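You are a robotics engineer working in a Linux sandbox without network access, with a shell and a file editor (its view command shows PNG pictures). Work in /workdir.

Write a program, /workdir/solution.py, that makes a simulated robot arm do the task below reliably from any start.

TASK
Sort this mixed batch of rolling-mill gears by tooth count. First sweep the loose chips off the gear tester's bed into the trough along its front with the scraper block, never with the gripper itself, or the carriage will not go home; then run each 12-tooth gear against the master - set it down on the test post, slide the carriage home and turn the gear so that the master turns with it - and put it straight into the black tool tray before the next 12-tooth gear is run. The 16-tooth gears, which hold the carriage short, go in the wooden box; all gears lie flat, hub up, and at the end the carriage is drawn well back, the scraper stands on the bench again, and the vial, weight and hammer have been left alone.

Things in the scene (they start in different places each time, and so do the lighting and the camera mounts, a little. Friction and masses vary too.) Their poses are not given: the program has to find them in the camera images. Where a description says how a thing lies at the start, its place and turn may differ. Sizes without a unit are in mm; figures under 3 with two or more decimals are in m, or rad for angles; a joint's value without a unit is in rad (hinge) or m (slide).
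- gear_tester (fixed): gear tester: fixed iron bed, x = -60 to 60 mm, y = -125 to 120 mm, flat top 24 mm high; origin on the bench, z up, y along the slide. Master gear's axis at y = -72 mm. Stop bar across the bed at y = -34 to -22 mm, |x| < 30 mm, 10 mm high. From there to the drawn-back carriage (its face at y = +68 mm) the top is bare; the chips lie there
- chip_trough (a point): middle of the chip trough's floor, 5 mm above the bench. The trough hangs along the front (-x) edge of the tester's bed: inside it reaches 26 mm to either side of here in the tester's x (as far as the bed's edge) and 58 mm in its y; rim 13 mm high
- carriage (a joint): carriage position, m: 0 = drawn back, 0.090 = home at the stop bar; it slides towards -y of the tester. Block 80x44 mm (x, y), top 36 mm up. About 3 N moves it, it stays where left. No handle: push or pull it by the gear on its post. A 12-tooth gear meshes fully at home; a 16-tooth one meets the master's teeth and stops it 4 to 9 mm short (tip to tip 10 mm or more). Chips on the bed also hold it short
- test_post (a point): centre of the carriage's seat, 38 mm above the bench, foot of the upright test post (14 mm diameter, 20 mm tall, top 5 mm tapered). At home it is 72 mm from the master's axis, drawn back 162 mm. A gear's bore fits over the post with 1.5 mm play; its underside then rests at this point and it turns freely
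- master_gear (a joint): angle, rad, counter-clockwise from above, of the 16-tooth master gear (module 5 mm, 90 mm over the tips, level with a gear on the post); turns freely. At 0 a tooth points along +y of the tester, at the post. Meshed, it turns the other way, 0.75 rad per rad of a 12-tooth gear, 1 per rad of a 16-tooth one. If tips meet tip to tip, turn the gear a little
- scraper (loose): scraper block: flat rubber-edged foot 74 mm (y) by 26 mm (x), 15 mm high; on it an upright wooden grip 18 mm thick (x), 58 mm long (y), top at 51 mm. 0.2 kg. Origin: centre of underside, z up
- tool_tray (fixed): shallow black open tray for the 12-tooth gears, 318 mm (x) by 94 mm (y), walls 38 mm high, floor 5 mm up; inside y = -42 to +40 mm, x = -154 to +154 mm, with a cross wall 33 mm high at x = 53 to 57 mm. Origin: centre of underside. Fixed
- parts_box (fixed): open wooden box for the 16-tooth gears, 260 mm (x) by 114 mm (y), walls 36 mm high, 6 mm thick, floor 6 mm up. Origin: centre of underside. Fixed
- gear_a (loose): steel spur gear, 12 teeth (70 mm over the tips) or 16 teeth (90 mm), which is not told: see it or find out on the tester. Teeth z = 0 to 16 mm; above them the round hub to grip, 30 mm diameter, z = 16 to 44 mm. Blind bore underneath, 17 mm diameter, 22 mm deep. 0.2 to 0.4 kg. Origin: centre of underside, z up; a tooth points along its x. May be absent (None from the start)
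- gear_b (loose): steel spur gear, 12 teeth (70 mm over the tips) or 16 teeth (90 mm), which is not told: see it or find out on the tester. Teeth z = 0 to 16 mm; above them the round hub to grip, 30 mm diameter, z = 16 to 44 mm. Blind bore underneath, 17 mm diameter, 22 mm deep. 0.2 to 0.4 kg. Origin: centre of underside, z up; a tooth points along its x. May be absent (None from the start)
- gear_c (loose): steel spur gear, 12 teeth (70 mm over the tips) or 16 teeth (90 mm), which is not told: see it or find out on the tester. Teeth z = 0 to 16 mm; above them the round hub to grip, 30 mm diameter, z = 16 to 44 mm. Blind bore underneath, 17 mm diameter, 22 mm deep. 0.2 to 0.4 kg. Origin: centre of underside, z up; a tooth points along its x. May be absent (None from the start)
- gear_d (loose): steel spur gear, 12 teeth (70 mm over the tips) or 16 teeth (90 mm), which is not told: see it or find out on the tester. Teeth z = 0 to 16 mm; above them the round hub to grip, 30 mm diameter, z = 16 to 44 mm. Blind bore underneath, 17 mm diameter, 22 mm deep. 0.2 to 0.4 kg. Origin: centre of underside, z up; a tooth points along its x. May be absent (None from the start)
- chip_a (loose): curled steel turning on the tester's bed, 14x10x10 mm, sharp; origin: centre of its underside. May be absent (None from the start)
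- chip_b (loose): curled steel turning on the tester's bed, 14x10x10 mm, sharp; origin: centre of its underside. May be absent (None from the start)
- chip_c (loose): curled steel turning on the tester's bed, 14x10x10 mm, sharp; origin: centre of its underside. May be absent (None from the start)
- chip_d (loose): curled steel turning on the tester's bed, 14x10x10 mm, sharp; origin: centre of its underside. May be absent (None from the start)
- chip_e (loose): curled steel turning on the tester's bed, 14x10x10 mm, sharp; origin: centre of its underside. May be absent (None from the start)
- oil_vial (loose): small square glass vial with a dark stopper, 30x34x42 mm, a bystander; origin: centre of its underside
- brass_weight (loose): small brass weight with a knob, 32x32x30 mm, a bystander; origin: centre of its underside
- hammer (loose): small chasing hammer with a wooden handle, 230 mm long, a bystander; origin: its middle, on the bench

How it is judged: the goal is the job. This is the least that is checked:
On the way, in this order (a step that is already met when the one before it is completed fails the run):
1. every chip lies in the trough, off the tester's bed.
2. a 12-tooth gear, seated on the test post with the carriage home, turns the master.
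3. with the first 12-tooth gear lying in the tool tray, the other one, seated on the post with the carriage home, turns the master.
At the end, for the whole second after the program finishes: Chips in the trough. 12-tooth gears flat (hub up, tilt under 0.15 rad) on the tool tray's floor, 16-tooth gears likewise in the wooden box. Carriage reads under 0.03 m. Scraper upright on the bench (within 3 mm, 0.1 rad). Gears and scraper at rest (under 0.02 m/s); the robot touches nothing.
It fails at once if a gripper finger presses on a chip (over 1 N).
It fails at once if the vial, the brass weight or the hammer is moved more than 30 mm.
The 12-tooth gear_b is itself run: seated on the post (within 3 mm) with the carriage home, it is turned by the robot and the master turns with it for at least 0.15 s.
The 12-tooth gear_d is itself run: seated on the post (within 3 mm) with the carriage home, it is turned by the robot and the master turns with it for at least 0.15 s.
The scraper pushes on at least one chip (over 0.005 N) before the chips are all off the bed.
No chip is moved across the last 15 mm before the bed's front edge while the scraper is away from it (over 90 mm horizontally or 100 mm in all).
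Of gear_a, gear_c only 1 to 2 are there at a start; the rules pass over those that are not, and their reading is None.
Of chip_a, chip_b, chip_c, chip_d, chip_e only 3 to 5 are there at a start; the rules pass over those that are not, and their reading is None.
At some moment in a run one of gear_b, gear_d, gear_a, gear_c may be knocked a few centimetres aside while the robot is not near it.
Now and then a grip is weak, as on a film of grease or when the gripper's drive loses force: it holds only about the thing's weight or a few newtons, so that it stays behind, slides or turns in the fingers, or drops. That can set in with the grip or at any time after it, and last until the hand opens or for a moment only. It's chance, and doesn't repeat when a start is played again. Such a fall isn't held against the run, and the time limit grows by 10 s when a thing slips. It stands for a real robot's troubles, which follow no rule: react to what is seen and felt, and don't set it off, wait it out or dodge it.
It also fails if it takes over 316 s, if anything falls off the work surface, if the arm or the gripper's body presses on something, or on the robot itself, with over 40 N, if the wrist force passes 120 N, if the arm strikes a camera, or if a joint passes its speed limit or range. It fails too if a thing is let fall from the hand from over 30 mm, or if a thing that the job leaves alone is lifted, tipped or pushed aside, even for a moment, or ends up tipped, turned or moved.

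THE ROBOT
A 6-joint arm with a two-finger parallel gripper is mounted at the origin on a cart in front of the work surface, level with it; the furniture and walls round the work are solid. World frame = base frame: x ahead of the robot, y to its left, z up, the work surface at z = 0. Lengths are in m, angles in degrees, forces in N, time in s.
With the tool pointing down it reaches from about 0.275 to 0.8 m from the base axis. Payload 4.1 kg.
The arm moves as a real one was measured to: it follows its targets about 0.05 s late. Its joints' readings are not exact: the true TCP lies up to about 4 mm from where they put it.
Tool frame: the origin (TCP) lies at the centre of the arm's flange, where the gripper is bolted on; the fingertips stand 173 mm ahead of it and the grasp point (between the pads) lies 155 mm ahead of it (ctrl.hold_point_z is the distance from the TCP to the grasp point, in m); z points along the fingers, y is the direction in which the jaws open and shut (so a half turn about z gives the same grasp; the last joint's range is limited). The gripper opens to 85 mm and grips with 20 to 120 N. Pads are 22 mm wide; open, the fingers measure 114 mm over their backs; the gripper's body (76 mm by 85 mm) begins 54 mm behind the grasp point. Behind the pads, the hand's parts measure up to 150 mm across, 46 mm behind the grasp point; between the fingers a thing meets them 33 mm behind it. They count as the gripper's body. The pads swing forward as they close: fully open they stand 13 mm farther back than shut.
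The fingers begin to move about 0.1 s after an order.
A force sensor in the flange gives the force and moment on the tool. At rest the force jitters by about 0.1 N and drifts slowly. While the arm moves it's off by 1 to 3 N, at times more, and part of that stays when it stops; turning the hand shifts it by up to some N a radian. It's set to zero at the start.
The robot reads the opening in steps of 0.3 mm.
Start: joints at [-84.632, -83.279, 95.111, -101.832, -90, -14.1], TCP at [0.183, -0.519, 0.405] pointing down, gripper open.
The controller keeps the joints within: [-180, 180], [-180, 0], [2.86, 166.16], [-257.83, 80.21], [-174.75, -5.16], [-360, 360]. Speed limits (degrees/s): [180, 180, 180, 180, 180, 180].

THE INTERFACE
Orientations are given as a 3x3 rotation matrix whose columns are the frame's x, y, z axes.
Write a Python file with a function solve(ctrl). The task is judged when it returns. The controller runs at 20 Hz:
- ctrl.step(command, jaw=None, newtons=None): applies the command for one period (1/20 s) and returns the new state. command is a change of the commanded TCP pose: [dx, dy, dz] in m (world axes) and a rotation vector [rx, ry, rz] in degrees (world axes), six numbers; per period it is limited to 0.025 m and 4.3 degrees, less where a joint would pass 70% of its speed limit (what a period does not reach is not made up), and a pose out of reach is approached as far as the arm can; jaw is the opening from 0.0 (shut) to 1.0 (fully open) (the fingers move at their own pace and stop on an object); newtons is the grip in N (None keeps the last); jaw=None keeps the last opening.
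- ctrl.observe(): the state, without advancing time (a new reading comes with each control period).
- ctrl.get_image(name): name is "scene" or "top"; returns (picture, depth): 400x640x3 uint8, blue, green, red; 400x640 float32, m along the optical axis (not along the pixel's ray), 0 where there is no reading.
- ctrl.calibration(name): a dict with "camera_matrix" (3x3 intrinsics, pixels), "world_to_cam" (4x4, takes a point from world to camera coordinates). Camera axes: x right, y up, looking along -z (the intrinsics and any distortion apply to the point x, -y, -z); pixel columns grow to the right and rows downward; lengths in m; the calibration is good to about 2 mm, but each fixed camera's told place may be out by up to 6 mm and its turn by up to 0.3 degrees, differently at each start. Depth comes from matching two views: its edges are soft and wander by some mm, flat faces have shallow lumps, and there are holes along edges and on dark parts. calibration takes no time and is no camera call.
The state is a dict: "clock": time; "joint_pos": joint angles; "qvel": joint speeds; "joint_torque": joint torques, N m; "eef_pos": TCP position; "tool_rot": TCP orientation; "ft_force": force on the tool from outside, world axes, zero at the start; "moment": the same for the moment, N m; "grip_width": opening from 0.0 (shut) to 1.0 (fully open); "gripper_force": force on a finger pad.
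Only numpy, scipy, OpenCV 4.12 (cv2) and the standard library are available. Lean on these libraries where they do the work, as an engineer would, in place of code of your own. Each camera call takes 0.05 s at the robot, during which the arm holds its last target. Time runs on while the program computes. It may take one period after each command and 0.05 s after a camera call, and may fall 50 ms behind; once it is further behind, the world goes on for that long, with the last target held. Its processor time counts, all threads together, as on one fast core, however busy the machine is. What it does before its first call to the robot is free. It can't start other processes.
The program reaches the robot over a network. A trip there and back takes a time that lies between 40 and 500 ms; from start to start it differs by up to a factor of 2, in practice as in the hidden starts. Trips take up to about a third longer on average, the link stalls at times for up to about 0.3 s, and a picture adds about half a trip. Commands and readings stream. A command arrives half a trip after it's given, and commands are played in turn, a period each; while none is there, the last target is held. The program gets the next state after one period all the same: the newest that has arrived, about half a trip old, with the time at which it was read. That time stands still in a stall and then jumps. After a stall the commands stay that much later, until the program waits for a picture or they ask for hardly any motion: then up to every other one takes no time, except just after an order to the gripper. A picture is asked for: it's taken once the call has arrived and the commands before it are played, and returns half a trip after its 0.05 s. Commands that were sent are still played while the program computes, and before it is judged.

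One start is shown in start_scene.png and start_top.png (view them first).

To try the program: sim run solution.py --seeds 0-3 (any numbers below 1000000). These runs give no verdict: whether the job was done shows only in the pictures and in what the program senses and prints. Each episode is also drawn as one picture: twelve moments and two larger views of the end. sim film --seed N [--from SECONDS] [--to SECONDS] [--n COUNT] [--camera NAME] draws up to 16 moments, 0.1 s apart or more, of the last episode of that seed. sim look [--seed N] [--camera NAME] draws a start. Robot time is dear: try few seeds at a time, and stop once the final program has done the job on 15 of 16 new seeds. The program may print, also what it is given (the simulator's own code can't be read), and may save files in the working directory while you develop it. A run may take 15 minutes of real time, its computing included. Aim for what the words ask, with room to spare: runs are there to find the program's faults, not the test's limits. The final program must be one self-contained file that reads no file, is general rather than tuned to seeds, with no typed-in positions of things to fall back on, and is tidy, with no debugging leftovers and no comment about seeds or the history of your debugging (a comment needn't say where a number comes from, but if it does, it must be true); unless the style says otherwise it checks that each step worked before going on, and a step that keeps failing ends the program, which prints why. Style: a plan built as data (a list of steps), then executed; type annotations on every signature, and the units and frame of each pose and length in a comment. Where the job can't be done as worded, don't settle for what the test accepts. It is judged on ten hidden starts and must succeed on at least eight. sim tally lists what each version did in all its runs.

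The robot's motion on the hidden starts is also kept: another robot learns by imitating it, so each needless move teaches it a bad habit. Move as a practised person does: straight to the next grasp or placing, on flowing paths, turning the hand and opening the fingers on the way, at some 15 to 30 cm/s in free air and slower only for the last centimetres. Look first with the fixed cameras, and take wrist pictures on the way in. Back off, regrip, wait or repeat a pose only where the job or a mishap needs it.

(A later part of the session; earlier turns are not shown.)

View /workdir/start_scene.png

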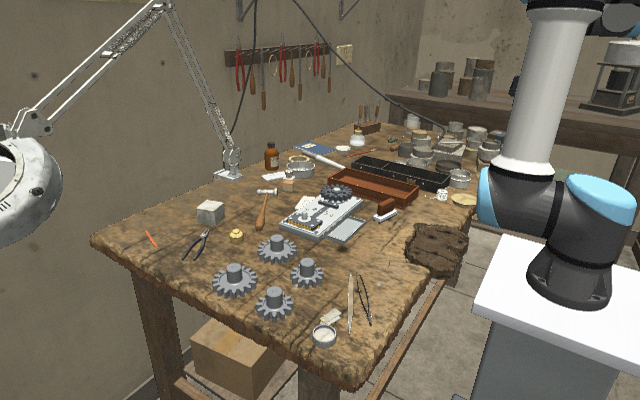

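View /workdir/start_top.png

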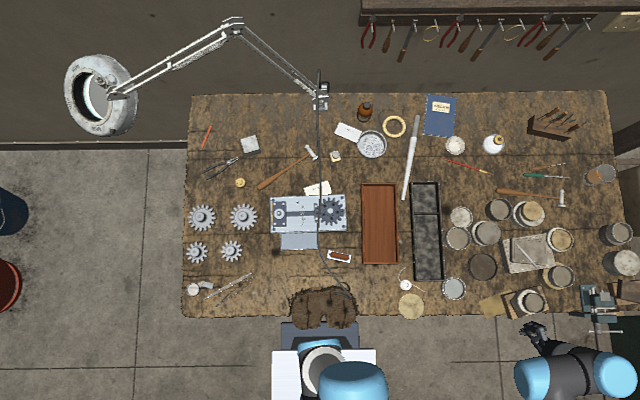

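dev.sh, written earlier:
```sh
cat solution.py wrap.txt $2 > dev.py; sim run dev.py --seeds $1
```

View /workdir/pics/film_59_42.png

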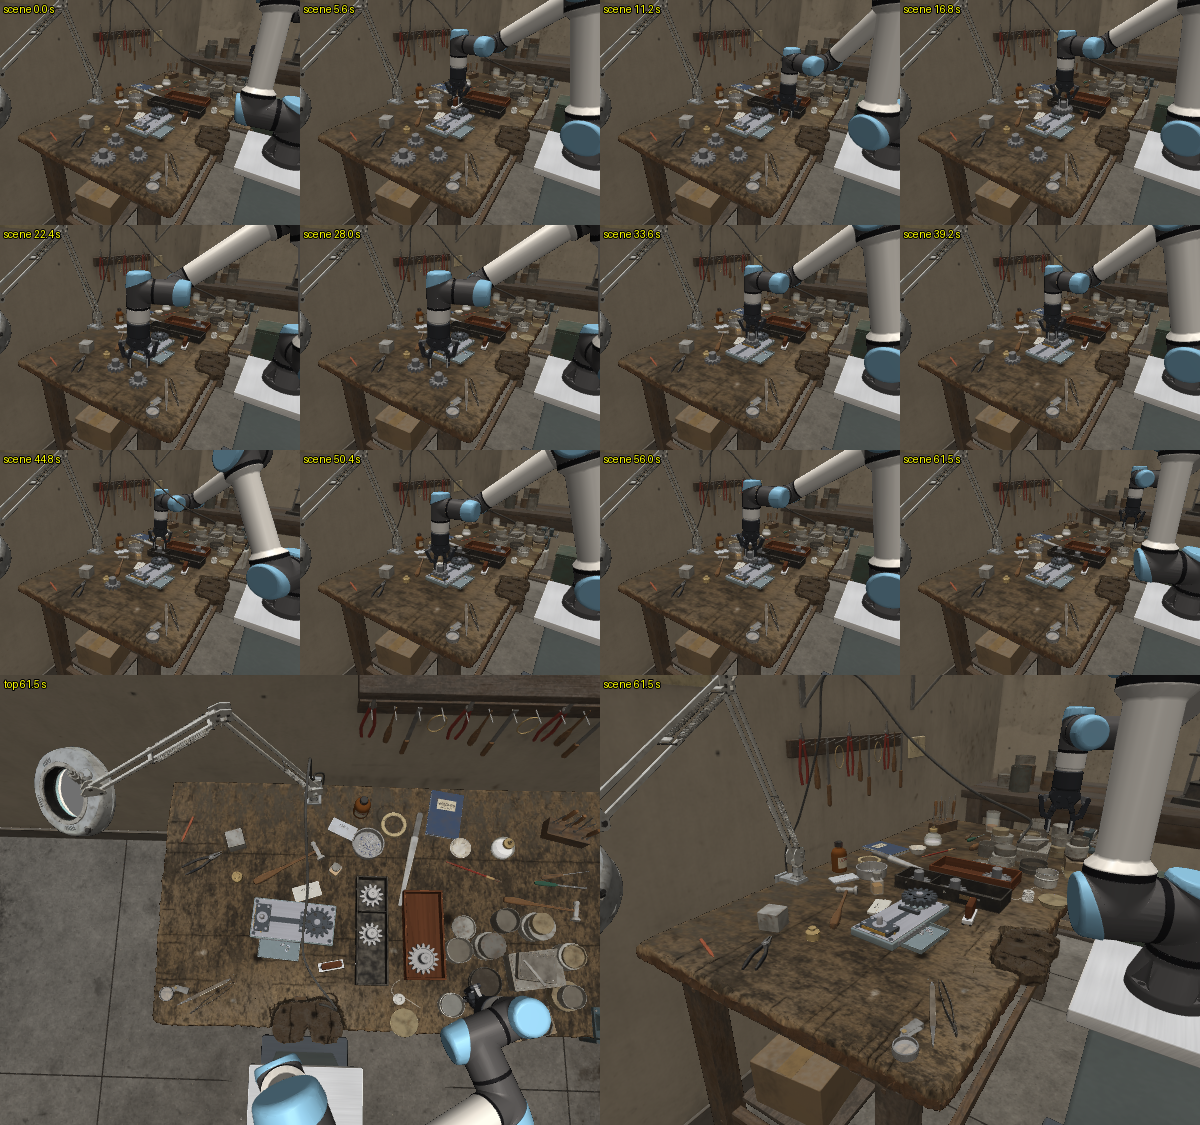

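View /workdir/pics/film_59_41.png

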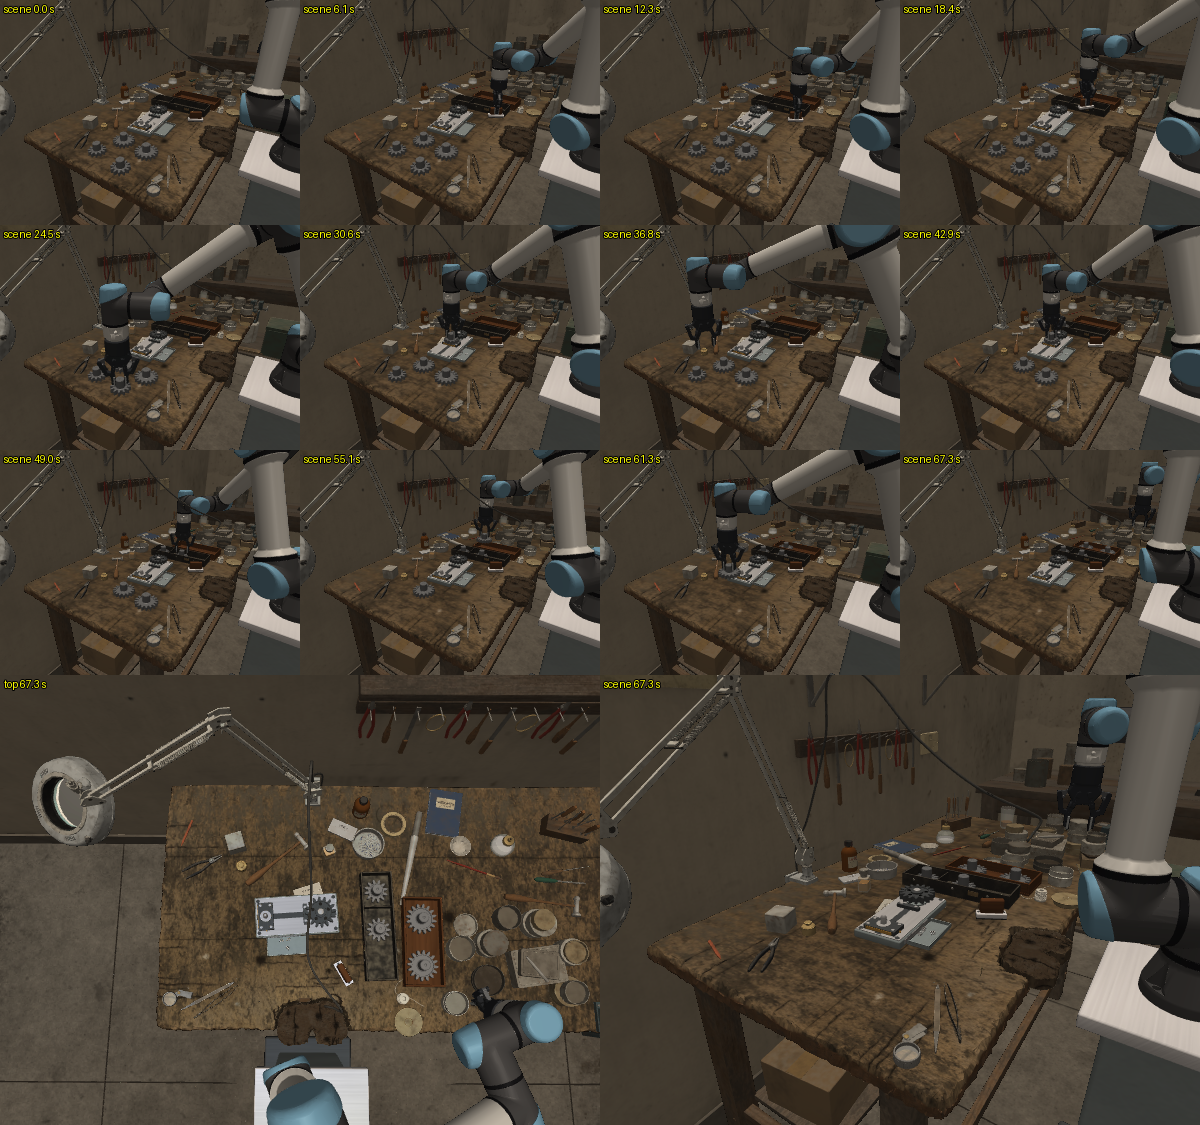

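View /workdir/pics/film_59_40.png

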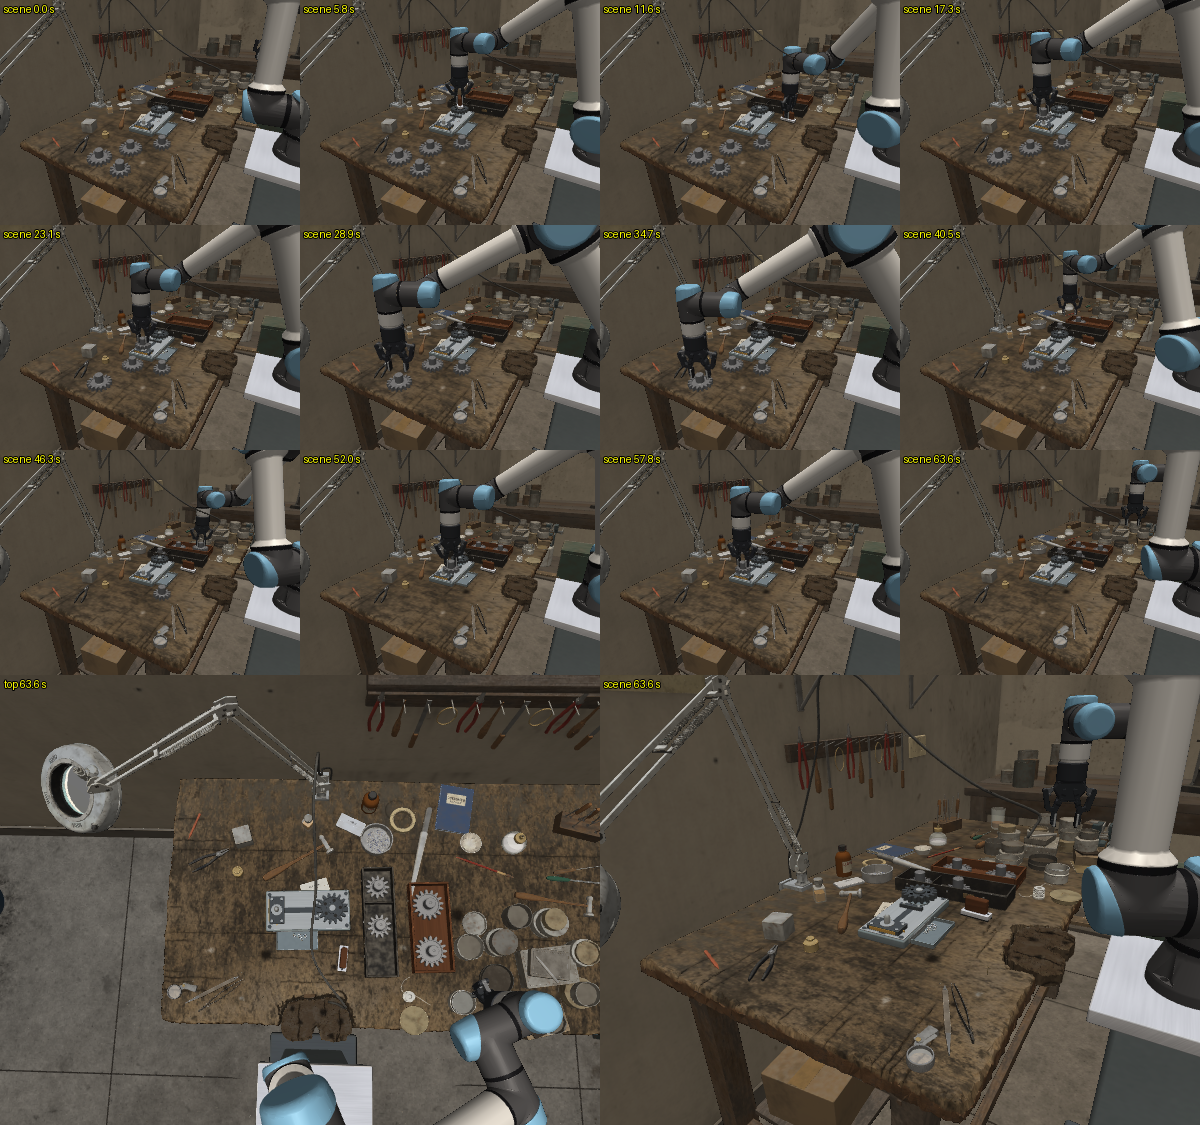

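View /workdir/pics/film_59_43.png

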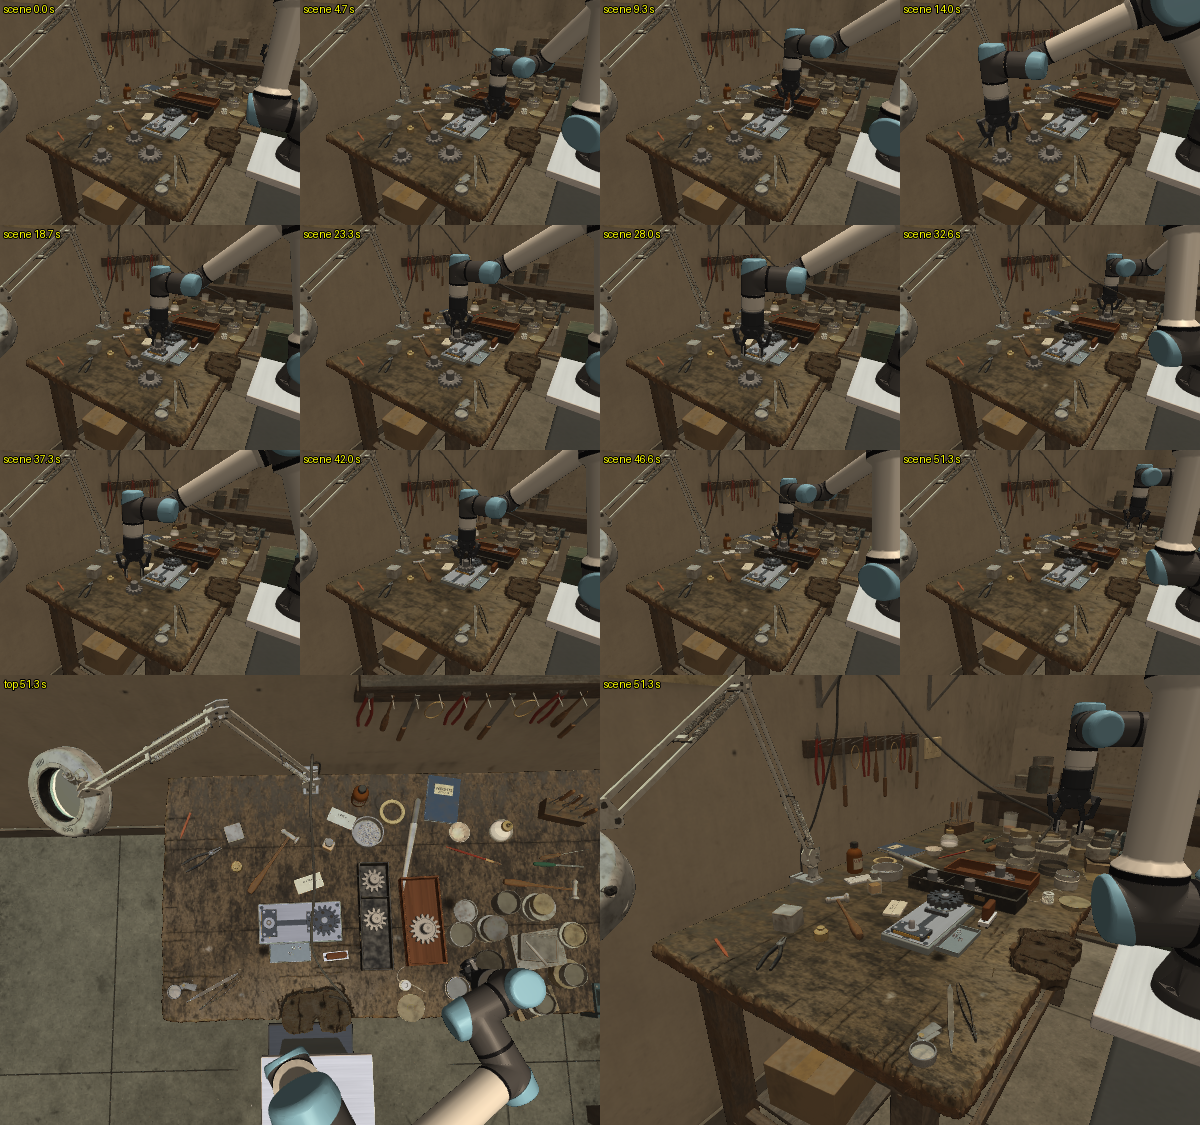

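```bash
cd /workdir && sh dev.sh 42; cat lg.py
```

```text
seed 42: ran (68.92 s, 1.45 s of it while the program computed)
  peaks (forces smoothed over 0.04 s; joint_speed as a share of its limit): {'wrist_N': 84.08, 'joint_speed': 0.34}
  printed:
    scraper: the grip is weak (during sweep)
    12-tooth gear 3: the grip is weak (during seat)
    Done: bed swept, 12-tooth gears run, all gears sorted.
    id 11176
    in slots [[104.0, 0.4, 5.0], [69.7, -3.7, 6.0], [-10.6, -0.8, 5.0]] car 4.5
    weak [('sweep', 5.6, 23), ('seat', 48.3, 6)]
    11.8 recover scraper [432.9 -62.8   0.   11.6]
    52.3 recover 12-tooth gear 3 [639.9 234.7   0.    9.6]
seed 42 drawn, picture: /workdir/pics/film_60_42.png
1 run
import pickle,sys,numpy as np
np.set_printoptions(precision=1,suppress=True,linewidth=200)
L=pickle.load(open(f'data/r{sys.argv[1]}.pkl','rb'))
if len(sys.argv)==2:
    print('\n'.join(L['ev'])); print([(p*1e3,e[:2]*1e3) for p,e in L['sight']])
else:
  for cur,cmd,jaw,s in L['steps'][::int(sys.argv[4]) if len(sys.argv)>4 else 1]:
    if float(sys.argv[2])<=s['clock']<=float(sys.argv[3]):
        R=s['tool_rot'];print(f"{s['clock']:.2f} {cur[0][:6]:6s}",(s['eef_pos']+R[:,2]*.1547)*1e3,f"{np.degrees(np.arctan2(R[1,1],R[0,1])):.0f}",s['ft_force'],np.array([-s['moment'][1],s['moment'][0]])/.28,f"w{s['grip_width']*85:.1f} g{s['gripper_force']:.0f}")
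```

```bash
cd /workdir && python lg.py 11176; python lg.py 11176 5 9.5; echo; python lg.py 11176 47.6 52.3
```

```text
4.5 pick scraper [433.8 -63.2   0.   11.4]
5.7 sweep scraper [433.8 -63.2   0.   11.4]
11.8 recover scraper [432.9 -62.8   0.   11.6]
15.0 pick scraper [432.9 -62.8   0.   11.6]
20.9 sweep scraper [432.9 -62.8   0.   11.6]
21.3 put_away scraper [432.9 -62.8   0.   11.6]
25.4 pick 16-tooth gear 2 [561.1 381.9   0.   -2. ]
29.5 stow 16-tooth gear 2 [ 461.7 -332.4    6.    -2. ]
34.5 pick 12-tooth gear 1 [462.6 306.2   0.    0.1]
36.9 seat 12-tooth gear 1 [462.6 306.2   0.    0.1] trav 4.5 F [ 0.5 -0.1]
38.6 slide_home 12-tooth gear 1 [462.6 306.2   0.    0.1] trav 92.1 F [ 7.5 14.8]
40.0 turn 12-tooth gear 1 [462.6 306.2   0.    0.1] trav 91.4 F [0.8 0.2]
40.9 draw_back 12-tooth gear 1 [567.2 141.1  38.  -34.9] trav 1.8 F [-3.7 -2.2]
43.7 stow 12-tooth gear 1 [ 644.2 -180.8    5.   -15.4]
48.0 pick 12-tooth gear 3 [641.4 237.    0.   10.6]
48.4 seat 12-tooth gear 3 [641.4 237.    0.   10.6] trav -101.6 F [-0.2 -0.1]
52.3 recover 12-tooth gear 3 [639.9 234.7   0.    9.6]
55.7 pick 12-tooth gear 3 [639.9 234.7   0.    9.6]
58.3 seat 12-tooth gear 3 [639.9 234.7   0.    9.6] trav 1.5 F [-1.9 -0.2]
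60.0 slide_home 12-tooth gear 3 [639.9 234.7   0.    9.6] trav 91.1 F [ 4.4 14.7]
61.4 turn 12-tooth gear 3 [639.9 234.7   0.    9.6] trav 90.0 F [1.3 2. ]
62.3 draw_back 12-tooth gear 3 [567.2 141.1  38.  -48.3] trav 1.6 F [-0.6 -2.6]
65.1 stow 12-tooth gear 3 [ 528.7 -179.7    5.   -28.8]
67.0 inspect  
[(array([433.8, -63.2]), array([0.7, 1.2])), (array([ 382.6, -213.8]), array([1.1, 0.7])), (array([432.1, -64. ]), array([1. , 1.2])), (array([431.9, -64. ]), array([0.7, 1.5])), (array([560.2, 380.7]), array([3. , 2.9])), (array([ 460.7, -333.5]), array([0.7, 0. ])), (array([460.4, 304. ]), array([2. , 1.9])), (array([ 643.2, -181.9]), array([ 1.9, -0.1])), (array([639.5, 235.2]), array([3.4, 1.8])), (array([516.3,  62.2]), array([1.5, 1.1])), (array([636.7, 233. ]), array([3. , 1.6])), (array([ 321.9, -408.4]), array([ 0.3, -1.6]))]
5.01 sweep  [433.7 -64.1  88.3] -169 [-0.9 -0.6 -2.3] [-0.2 -0.1] w17.3 g39
5.06 sweep  [435.7 -62.8  96. ] -169 [-0.9 -1.  -2. ] [-0.4 -0.3] w17.3 g39
5.11 sweep  [439.9 -60.1 102.5] -169 [-1.4 -1.1 -2.5] [-0.5 -0.2] w17.3 g39
5.16 sweep  [446.1 -56.1 107.8] -170 [-0.4 -2.  -2.2] [-0.4 -0.3] w17.3 g39
5.21 sweep  [454.1 -50.8 112.1] -170 [-0.3 -1.8 -1.8] [-0.4 -0.3] w17.3 g39
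5.26 sweep  [463.7 -44.6 115.4] -171 [-1.  -1.1 -0.8] [-0.2 -0.2] w17.3 g39
5.31 sweep  [474.3 -37.6 117.7] -172 [-0.6 -1.4 -0.3] [-0.1 -0.1] w17.3 g39
5.36 sweep  [485.5 -30.2 119.1] -173 [-0.7 -1.4 -1.9] [ 0.  -0.1] w17.3 g39
5.41 sweep  [496.8 -22.8 119.8] -174 [-0.2 -0.1 -1.4] [ 0.1 -0. ] w17.3 g39
5.46 sweep  [508.2 -15.3 120. ] -175 [-0.1  0.5 -1.7] [-0.5 -0.1] w17.3 g39
5.51 sweep  [519.5  -7.8 120. ] -176 [ 0.4 -1.  -1.6] [ 0.1 -0. ] w17.3 g39
5.56 sweep  [530.8  -0.4 119.9] -177 [-1.  -2.1 -2.4] [ 0.1 -0. ] w17.6 g23
5.61 sweep  [542.1   7.1 119.9] -178 [-0.1 -1.1 -1.8] [0. 0.] w17.6 g18
5.66 sweep  [553.5  14.5 119.8] -179 [-0.  -1.1 -2.2] [0.1 0. ] w17.1 g45
5.71 sweep  [564.1  21.5 119.8] -180 [ 1.8 -0.3 -2. ] [0.8 0.4] w17.1 g45
5.76 recove [572.3  26.9 119.7] 180 [ 1.4 -0.1 -1.8] [0.9 0.4] w17.1 g45
5.81 recove [577.5  30.4 119.5] 179 [ 1.6 -0.3 -1.6] [0.9 0.5] w17.1 g45
5.86 recove [579.9  32.  119.5] 179 [ 1.4 -0.5 -1.7] [0.8 0.5] w17.1 g45
5.91 recove [580.1  32.1 119.5] 179 [ 0. -1. -2.] [ 0.1 -0. ] w17.1 g45
5.96 recove [579.9  32.  119.5] 179 [ 0.1 -0.9 -2.2] [ 0. -0.] w17.1 g45
6.01 recove [579.9  31.9 119.5] 179 [ 0.3 -1.  -2.1] [ 0.1 -0. ] w17.1 g45
6.06 recove [579.9  31.9 119.6] 179 [ 0.  -0.9 -2. ] [ 0.1 -0. ] w17.1 g45
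6.11 recove [579.9  31.9 119.6] 179 [-0.1 -1.  -1.7] [ 0. -0.] w17.1 g45
6.16 recove [579.8  31.9 119.7] 179 [-0.3 -1.  -2.2] [-0.  0.] w17.1 g45
6.21 recove [579.8  31.9 120.3] 179 [-0.2 -1.2 -2.4] [-0.  0.] w17.1 g45
6.26 recove [579.7  31.9 122.1] 179 [ 0.6 -1.2 -3.5] [0. 0.] w17.1 g45
6.31 recove [579.6  31.9 125.7] 179 [ 0.2 -0.9 -3.4] [0.1 0. ] w17.1 g45
6.36 recove [579.7  31.9 131.1] 179 [ 0.4 -0.7 -3.5] [0.1 0.1] w17.1 g45
6.41 recove [579.8  31.9 137.7] 179 [ 1.2 -1.1 -1.7] [0.1 0.1] w17.1 g45
6.46 recove [579.5  31.5 144. ] 179 [ 0.7 -0.4 -1.8] [0.6 0.3] w17.1 g45
6.51 recove [577.6  30.2 149.2] 179 [ 1.9 -0.  -0.9] [0.9 0.5] w17.1 g45
6.56 recove [573.3  27.4 152.4] 180 [ 1.6 -0.2 -2.5] [0.5 0.3] w17.1 g45
6.61 recove [567.8  23.8 154.5] -180 [ 1.  -0.4 -2.2] [0.2 0.1] w17.1 g45
6.66 recove [561.8  19.9 155.9] -179 [ 0.8 -0.6 -1.9] [0.1 0. ] w17.1 g45
6.71 recove [555.7  16.  156.9] -179 [ 0.9  0.2 -2.9] [0.1 0.1] w17.1 g45
6.76 recove [549.6  12.  157.7] -178 [ 0.7 -0.8 -2.4] [ 0. -0.] w17.1 g45
6.81 recove [543.5   8.  158.3] -178 [ 0.8 -0.3 -1.8] [ 0.1 -0. ] w17.1 g45
6.86 recove [537.4   4.  158.8] -177 [ 1.5 -0.3 -2. ] [0.1 0. ] w17.1 g45
6.91 recove [531.4   0.  159.1] -177 [ 0.7 -0.5 -2.8] [0. 0.] w17.1 g45
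6.96 recove [525.3  -4.  159.4] -176 [ 0.8 -1.  -2.8] [0.1 0. ] w17.1 g45
7.01 recove [519.2  -7.9 159.5] -176 [ 1.3 -1.  -2.4] [ 0. -0.] w17.1 g45
7.06 recove [513.1 -11.9 159.6] -175 [ 1.4 -1.2 -2.9] [0.1 0. ] w17.1 g45
7.11 recove [507.1 -15.9 159.6] -175 [ 1.2 -0.1 -2.5] [ 0.1 -0. ] w17.1 g45
7.16 recove [501.  -19.9 159.5] -174 [ 1.3 -0.5 -2.6] [0. 0.] w17.1 g45
7.21 recove [494.9 -23.9 159.3] -174 [ 0.9 -0.6 -2.6] [0.1 0. ] w17.1 g45
7.26 recove [488.9 -27.8 158.7] -173 [ 0.9 -0.4 -3.2] [0.1 0. ] w17.1 g45
7.31 recove [482.8 -31.8 158. ] -173 [ 1.6 -0.5 -2.7] [ 0.1 -0. ] w17.1 g45
7.36 recove [476.8 -35.7 156.8] -172 [ 1.1 -0.3 -1.9] [ 0.1 -0. ] w17.1 g45
7.41 recove [470.9 -39.6 155.3] -172 [ 1.  -0.9 -1.7] [ 0. -0.] w17.1 g45
7.46 recove [465.  -43.5 153.4] -171 [ 0.6 -0.6 -1.8] [ 0. -0.] w17.1 g45
7.51 recove [459.3 -47.2 150.9] -171 [ 0.8 -1.3 -1.9] [-0. -0.] w17.1 g45
7.56 recove [453.9 -50.9 147.8] -170 [ 0.4 -0.7 -1.5] [-0.1 -0. ] w17.1 g45
7.61 recove [448.7 -54.2 143.9] -170 [ 0.7 -0.2 -1.6] [-0.1 -0.1] w17.1 g45
7.66 recove [444.  -57.3 139.1] -170 [ 0.5 -0.2 -1.4] [-0.1 -0.2] w17.1 g45
7.71 recove [440.1 -59.9 133.5] -169 [-0.1 -0.8 -0.7] [-0.2 -0.2] w17.1 g45
7.71 recove [440.1 -59.9 133.5] -169 [-0.1 -0.8 -0.7] [-0.2 -0.2] w17.1 g45
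7.71 recove [440.1 -59.9 133.5] -169 [-0.1 -0.8 -0.7] [-0.2 -0.2] w17.1 g45
7.86 recove [433.2 -63.9 114.4] -169 [-0.6 -1.  -5.4] [-0.7 -0.1] w17.1 g45
7.91 recove [433.1 -64.  113.5] -169 [ 0.5 -0.4 -2. ] [-0.1 -0.1] w17.1 g45
7.96 recove [433.6 -64.4 111.2] -169 [ 0.3 -0.7  2. ] [ 0.5 -0.2] w17.1 g45
8.01 recove [433.4 -64.6 104.5] -169 [-0.7 -0.8 -1.1] [-0.1 -0.2] w17.1 g45
8.06 recove [433.1 -64.5  96.8] -169 [-0.1 -1.  -1.8] [-0.1 -0.1] w17.1 g45
8.11 recove [433.1 -64.4  89.1] -169 [-0.  -0.5 -2.1] [-0.  -0.1] w17.1 g45
8.16 recove [433.  -64.4  81.9] -169 [-0.4 -0.6 -1.8] [-0.1 -0. ] w17.1 g45
8.21 recove [432.9 -64.3  75.6] -169 [-0.2 -0.5 -2.8] [-0.1  0. ] w17.1 g45
8.26 recove [432.8 -64.3  71.1] -169 [-0.2 -0.2 -2.4] [-0.1 -0. ] w17.1 g45
8.31 recove [432.8 -64.3  68.4] -169 [ 0.1 -0.5 -2.2] [-0.1 -0. ] w17.1 g45
8.36 recove [432.9 -64.3  67.1] -169 [ 0.2 -0.7 -2.1] [ 0.  -0.1] w17.1 g45
8.41 recove [432.9 -64.4  66.4] -169 [ 0.2 -0.7 -1.8] [ 0.  -0.1] w17.1 g45
8.46 recove [433.  -64.4  65.9] -169 [ 0.3 -0.4 -1.3] [-0.  -0.1] w17.1 g45
8.51 recove [433.  -64.4  65.3] -169 [ 0.2 -0.2 -1.7] [-0.  -0.1] w17.1 g45
8.56 recove [433.  -64.4  64.7] -169 [ 0.1 -0.3 -1.9] [ 0. -0.] w17.1 g45
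8.61 recove [433.  -64.4  64.1] -169 [ 0.1 -0.4 -1.7] [-0.  -0.1] w17.1 g45
8.66 recove [433.  -64.4  63.5] -169 [ 0.3 -0.1 -1.5] [-0.  -0.1] w17.1 g45
8.71 recove [433.  -64.4  63. ] -169 [ 0.1 -0.1 -1.5] [ 0. -0.] w17.1 g45
8.76 recove [433.  -64.4  62.4] -169 [ 0.3 -0.3 -1.6] [ 0.  -0.1] w17.1 g45
8.81 recove [433.  -64.4  61.8] -169 [ 0.2 -0.2 -1.6] [ 0. -0.] w17.1 g45
8.86 recove [433.  -64.4  61.2] -169 [ 0.3 -0.6 -1.6] [ 0. -0.] w17.1 g45
8.91 recove [433.  -64.4  60.6] -169 [ 0.4 -0.4 -1.7] [-0. -0.] w17.1 g45
8.96 recove [433.  -64.4  60. ] -169 [ 0.3 -0.5 -1.5] [-0.  -0.1] w17.1 g45
9.01 recove [433.  -64.4  59.4] -169 [ 0.3 -0.2 -1.4] [-0. -0.] w17.1 g45
9.06 recove [433.  -64.4  58.8] -169 [ 0.7 -0.7 -1.4] [ 0.  -0.1] w17.1 g45
9.11 recove [433.  -64.4  58.2] -169 [ 0.4 -0.4 -1.6] [ 0.  -0.1] w17.1 g45
9.16 recove [433.  -64.4  57.6] -169 [ 0.8 -0.5 -1.4] [-0.  -0.1] w17.1 g45
9.21 recove [433.  -64.4  56.9] -169 [ 0.8 -0.8 -1.5] [-0.  -0.1] w17.1 g45
9.26 recove [433.  -64.4  56.4] -169 [ 0.7 -0.4 -1.8] [ 0. -0.] w17.1 g45
9.31 recove [433.  -64.4  55.8] -169 [ 0.6 -0.5 -1.8] [ 0.  -0.1] w17.1 g45
9.36 recove [433.  -64.4  55.2] -169 [ 0.6 -0.5 -1.6] [ 0.  -0.1] w17.1 g45
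9.41 recove [433.  -64.4  54.6] -169 [ 0.7 -0.8 -1.4] [ 0.  -0.1] w17.1 g45
9.46 recove [433.  -64.4  54. ] -169 [ 0.6 -0.8 -1.6] [-0. -0.] w17.1 g45

47.61 pick   [638.1 235.2  40. ] -121 [-0.9  0.8  0.1] [ 0. -0.] w50.1 g0
47.66 pick   [638.2 235.2  39.8] -121 [-0.8  0.8  0.5] [0.1 0. ] w50.1 g0
47.71 pick   [638.2 235.2  39.9] -121 [-0.8  0.7  0.5] [ 0.1 -0. ] w50.1 g0
47.76 pick   [638.2 235.2  39.9] -121 [-0.6  0.9  0.2] [ 0. -0.] w50.1 g0
47.81 pick   [638.2 235.2  40. ] -121 [-0.8  0.8  0.5] [0. 0.] w50.1 g0
47.86 pick   [638.2 235.2  40. ] -121 [-0.7  0.9  0.2] [0.1 0. ] w44.2 g0
47.91 pick   [638.2 235.2  40. ] -121 [-0.7  0.8  0.3] [0. 0.] w36.9 g0
47.96 pick   [638.3 235.2  40.1] -121 [-3.4  0.1  7.2] [-1.7 -0.7] w29.4 g13
48.01 pick   [638.4 235.2  40.2] -121 [-0.7  0.8  1.7] [ 0.1 -0.1] w28.8 g40
48.06 seat   [638.4 235.2  40.2] -121 [-0.8  0.8  2.4] [ 0.1 -0.2] w28.8 g40
48.11 seat   [638.4 235.2  40.2] -121 [-0.7  0.7  2.4] [ 0.1 -0.1] w28.8 g40
48.16 seat   [638.4 235.2  40.3] -121 [-0.5  1.2 -0.6] [0.4 0.2] w28.8 g40
48.21 seat   [638.1 235.2  40.6] -121 [-1.3  0.9 -2.4] [-0.2 -0.1] w29.4 g21
48.26 seat   [638.  235.2  42.3] -121 [-1.   1.3 -2.2] [0.1 0.2] w29.6 g6
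48.31 seat   [638.  235.2  46. ] -121 [-1.1  0.6 -2.6] [-0.   0.2] w29.6 g4
48.36 seat   [638.1 235.2  51.1] -121 [-0.7  0.9 -0.4] [-0.2 -0.1] w29.6 g3
48.41 recove [638.3 235.2  55.4] -121 [-1.2  0.8 -0.1] [-0.2 -0.1] w29.4 g4
48.46 recove [638.4 235.2  58.1] -121 [-0.5  0.3 -0. ] [-0.2 -0.1] w29.4 g6
48.51 recove [638.4 235.2  59.4] -121 [-0.7  0.4 -0.4] [-0.2 -0.1] w29.4 g6
48.56 recove [638.4 235.2  59.4] -121 [-0.2  0.5 -0.1] [0.2 0.1] w29.4 g6
48.61 recove [638.3 235.2  59.4] -121 [-0.3  0.9 -0.1] [0.3 0.4] w29.4 g6
48.66 recove [638.3 235.3  59.3] -121 [-0.2  0.7 -0. ] [0.3 0.5] w29.4 g6
48.71 recove [638.3 235.3  59.3] -121 [0. 1. 0.] [0.3 0.5] w29.4 g6
48.76 recove [638.3 235.3  59.3] -121 [-0.1  1.   0.1] [0.3 0.5] w29.4 g6
48.81 recove [638.3 235.3  59.2] -121 [-0.3  0.9  0.1] [0.2 0.5] w29.4 g6
48.86 recove [638.3 235.3  59.1] -121 [-0.4  1.   0.2] [0.1 0.4] w29.4 g6
48.91 recove [638.3 235.3  58.9] -121 [-0.5  0.7  0.4] [0.1 0.4] w29.4 g6
48.96 recove [638.3 235.3  58.6] -121 [-0.8  0.8  0.5] [0.2 0.4] w29.4 g6
49.01 recove [638.3 235.3  58.3] -121 [-0.5  1.2  0.5] [0.2 0.3] w29.4 g7
49.06 recove [638.3 235.3  57.9] -121 [-0.6  1.3  0.7] [0.2 0.4] w29.4 g7
49.11 recove [638.3 235.3  57.3] -121 [-0.7  1.4  0.9] [0.2 0.3] w29.4 g7
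49.16 recove [638.3 235.3  56.7] -121 [-0.5  1.2  1.1] [0.2 0.4] w29.4 g7
49.21 recove [638.3 235.3  56.1] -121 [-0.5  0.8  0.6] [0.3 0.4] w29.4 g6
49.26 recove [638.3 235.3  55.5] -121 [-0.3  1.1  1. ] [0.2 0.4] w29.4 g6
49.31 recove [638.3 235.3  54.9] -121 [-0.3  1.1  1.1] [0.2 0.4] w29.4 g6
49.36 recove [638.3 235.3  54.3] -121 [-0.1  1.   0.9] [0.3 0.4] w29.4 g6
49.41 recove [638.3 235.3  53.7] -121 [-0.4  1.4  0.7] [0.3 0.4] w29.4 g6
49.46 recove [638.3 235.3  53.1] -121 [-0.7  1.2  0.9] [0.3 0.4] w29.4 g6
49.51 recove [638.3 235.3  52.5] -121 [-0.1  1.6  0.7] [0.3 0.5] w29.4 g6
49.56 recove [638.3 235.3  51.9] -121 [-0.5  1.5  0.9] [0.2 0.4] w29.4 g6
49.61 recove [638.3 235.3  51.3] -121 [-0.4  1.7  1.2] [0.3 0.4] w29.4 g6
49.66 recove [638.3 235.3  50.7] -121 [-0.3  1.6  1.1] [0.3 0.4] w29.4 g6
49.71 recove [638.3 235.3  50.1] -121 [-0.5  1.3  1. ] [0.3 0.4] w29.4 g6
49.76 recove [638.3 235.3  49.5] -121 [-0.5  1.4  1.1] [0.3 0.4] w29.6 g6
49.81 recove [638.3 235.3  48.9] -121 [-0.1  1.7  1.2] [0.3 0.4] w29.6 g6
49.86 recove [638.3 235.3  48.3] -121 [-0.1  1.6  1.4] [0.3 0.4] w29.6 g6
49.91 recove [638.3 235.3  47.7] -121 [-0.2  1.1  1.3] [0.3 0.4] w29.6 g6
49.96 recove [638.3 235.3  47.1] -121 [-0.4  1.4  1.2] [0.3 0.5] w29.6 g6
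50.01 recove [638.3 235.3  46.5] -121 [-0.2  1.2  1.1] [0.3 0.5] w29.6 g6
50.06 recove [638.3 235.3  45.9] -121 [-0.4  1.4  1. ] [0.3 0.5] w29.6 g6
50.11 recove [638.3 235.3  45.3] -121 [-0.   1.5  1.3] [0.3 0.5] w29.6 g6
50.16 recove [638.3 235.3  44.7] -121 [-0.   1.3  0.9] [0.4 0.5] w29.6 g6
50.21 recove [638.3 235.3  44.1] -121 [-0.1  1.3  1. ] [0.3 0.5] w29.6 g6
50.26 recove [638.3 235.3  43.5] -121 [-0.2  1.2  1.1] [0.4 0.5] w29.6 g6
50.31 recove [638.3 235.3  43. ] -121 [-0.8  1.   3.5] [-0.   0.2] w29.6 g6
50.36 recove [638.4 235.3  42.6] -121 [-1.3  0.2  5.6] [-0.5 -0.4] w29.6 g6
50.41 recove [638.4 235.3  42. ] -121 [-0.3  1.2  0.8] [0.3 0.5] w29.6 g5
50.46 recove [638.3 235.3  41.6] -121 [-0.3  1.3  1. ] [0.3 0.5] w29.6 g6
50.51 recove [638.3 235.3  41.3] -121 [-0.1  1.4  1. ] [0.3 0.4] w29.6 g6
50.56 recove [638.3 235.3  41. ] -121 [-0.2  1.6  0.9] [0.3 0.4] w29.6 g6
50.61 recove [638.3 235.3  40.9] -121 [-0.1  1.3  0.7] [0.3 0.4] w29.6 g6
50.66 recove [638.3 235.3  40.9] -121 [-0.2  1.1  1. ] [0.3 0.4] w29.6 g6
50.71 recove [638.3 235.3  40.9] -121 [-0.3  1.2  0.8] [0.3 0.4] w29.6 g6
50.76 recove [638.3 235.3  40.8] -121 [-0.6  1.   0.6] [-0. -0.] w35.5 g0
50.81 recove [638.2 235.2  40.8] -121 [-0.6  1.   0.7] [ 0.1 -0. ] w43.1 g0
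50.86 recove [638.2 235.2  40.8] -121 [-0.5  0.8  0.4] [ 0. -0.] w49.2 g0
50.91 recove [638.2 235.2  40.9] -121 [-0.4  0.8  0.4] [ 0. -0.] w50.1 g0
50.96 recove [638.2 235.2  41.5] -121 [-0.5  0.9 -0.4] [0. 0.] w50.1 g0
51.01 recove [638.1 235.2  43.2] -121 [-1.2  0.9 -0.9] [-0. -0.] w50.1 g0
51.06 recove [638.  235.2  46.8] -121 [-1.3  1.1 -1.8] [0.  0.1] w50.1 g0
51.11 recove [638.  235.2  52.7] -121 [-1.   0.9 -2.1] [-0.   0.2] w50.1 g0
51.16 recove [638.  235.2  60.8] -121 [-0.3  0.7 -2.3] [-0.   0.1] w50.1 g0
51.21 recove [638.1 235.2  70.8] -121 [-0.1  0.6 -1. ] [-0.   0.1] w50.1 g0
51.26 recove [638.2 235.   81.4] -121 [ 0.1  1.1 -0.6] [0.1 0.2] w50.1 g0
51.31 recove [637.6 234.2  91.6] -121 [0.8 2.2 0.5] [0.3 0.7] w50.1 g0
51.36 recove [635.6 231.4 100.3] -121 [-0.2  2.   0.3] [0.3 0.6] w50.1 g0
51.41 recove [632.1 226.5 108. ] -121 [0.2 1.5 0.4] [0.3 0.6] w50.1 g0
51.46 recove [627.2 219.7 115.2] -121 [ 0.   1.7 -0.6] [0.2 0.5] w50.1 g0
51.51 recove [621.2 211.1 121.9] -121 [-0.3  0.7 -0.1] [0.2 0.4] w50.1 g0
51.56 recove [614.3 201.3 128.2] -121 [-0.2  2.4  0.7] [0.2 0.2] w50.1 g0
51.61 recove [606.9 190.8 133.7] -121 [-0.1  2.6  0.1] [0.1 0.2] w50.1 g0
51.66 recove [599.4 180.  138.6] -121 [-0.4  0.8  0.4] [0.  0.2] w50.1 g0
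51.71 recove [591.7 169.  142.9] -121 [-1.   0.6 -0.2] [0.1 0.1] w50.1 g0
51.76 recove [583.9 158.  146.9] -121 [-1.   1.4  0.4] [0.  0.1] w50.1 g0
51.81 recove [576.1 147.  150.7] -121 [-0.7  1.6  0.5] [0.  0.1] w50.1 g0
51.86 recove [568.3 136.  154.4] -121 [-0.2  1.6  0. ] [0.  0.1] w50.1 g0
51.91 recove [560.6 125.  158.3] -121 [-0.6  0.6 -0.6] [0.  0.1] w50.1 g0
51.96 recove [552.8 114.  162.1] -121 [-0.3  0.6 -0.8] [0.  0.1] w50.1 g0
52.01 recove [545.1 103.1 165.8] -121 [-0.2  1.   0.2] [-0.1 -0. ] w50.1 g0
52.06 recove [537.9  92.8 169.5] -121 [-0.   1.2 -0.4] [-0.1 -0.1] w50.1 g0
52.11 recove [531.4  83.5 172.7] -121 [-0.5  1.  -0.1] [-0.2 -0.2] w50.1 g0
52.16 recove [526.   75.8 175.4] -121 [-0.4  0.6 -0.1] [-0.3 -0.2] w50.1 g0
52.21 recove [521.8  70.  177.5] -121 [-1.2  0.7 -0.9] [-0.3 -0.2] w50.1 g0
52.26 recove [519.   65.9 178.9] -121 [-1.   0.6 -0.4] [-0.2 -0.2] w50.1 g0
```

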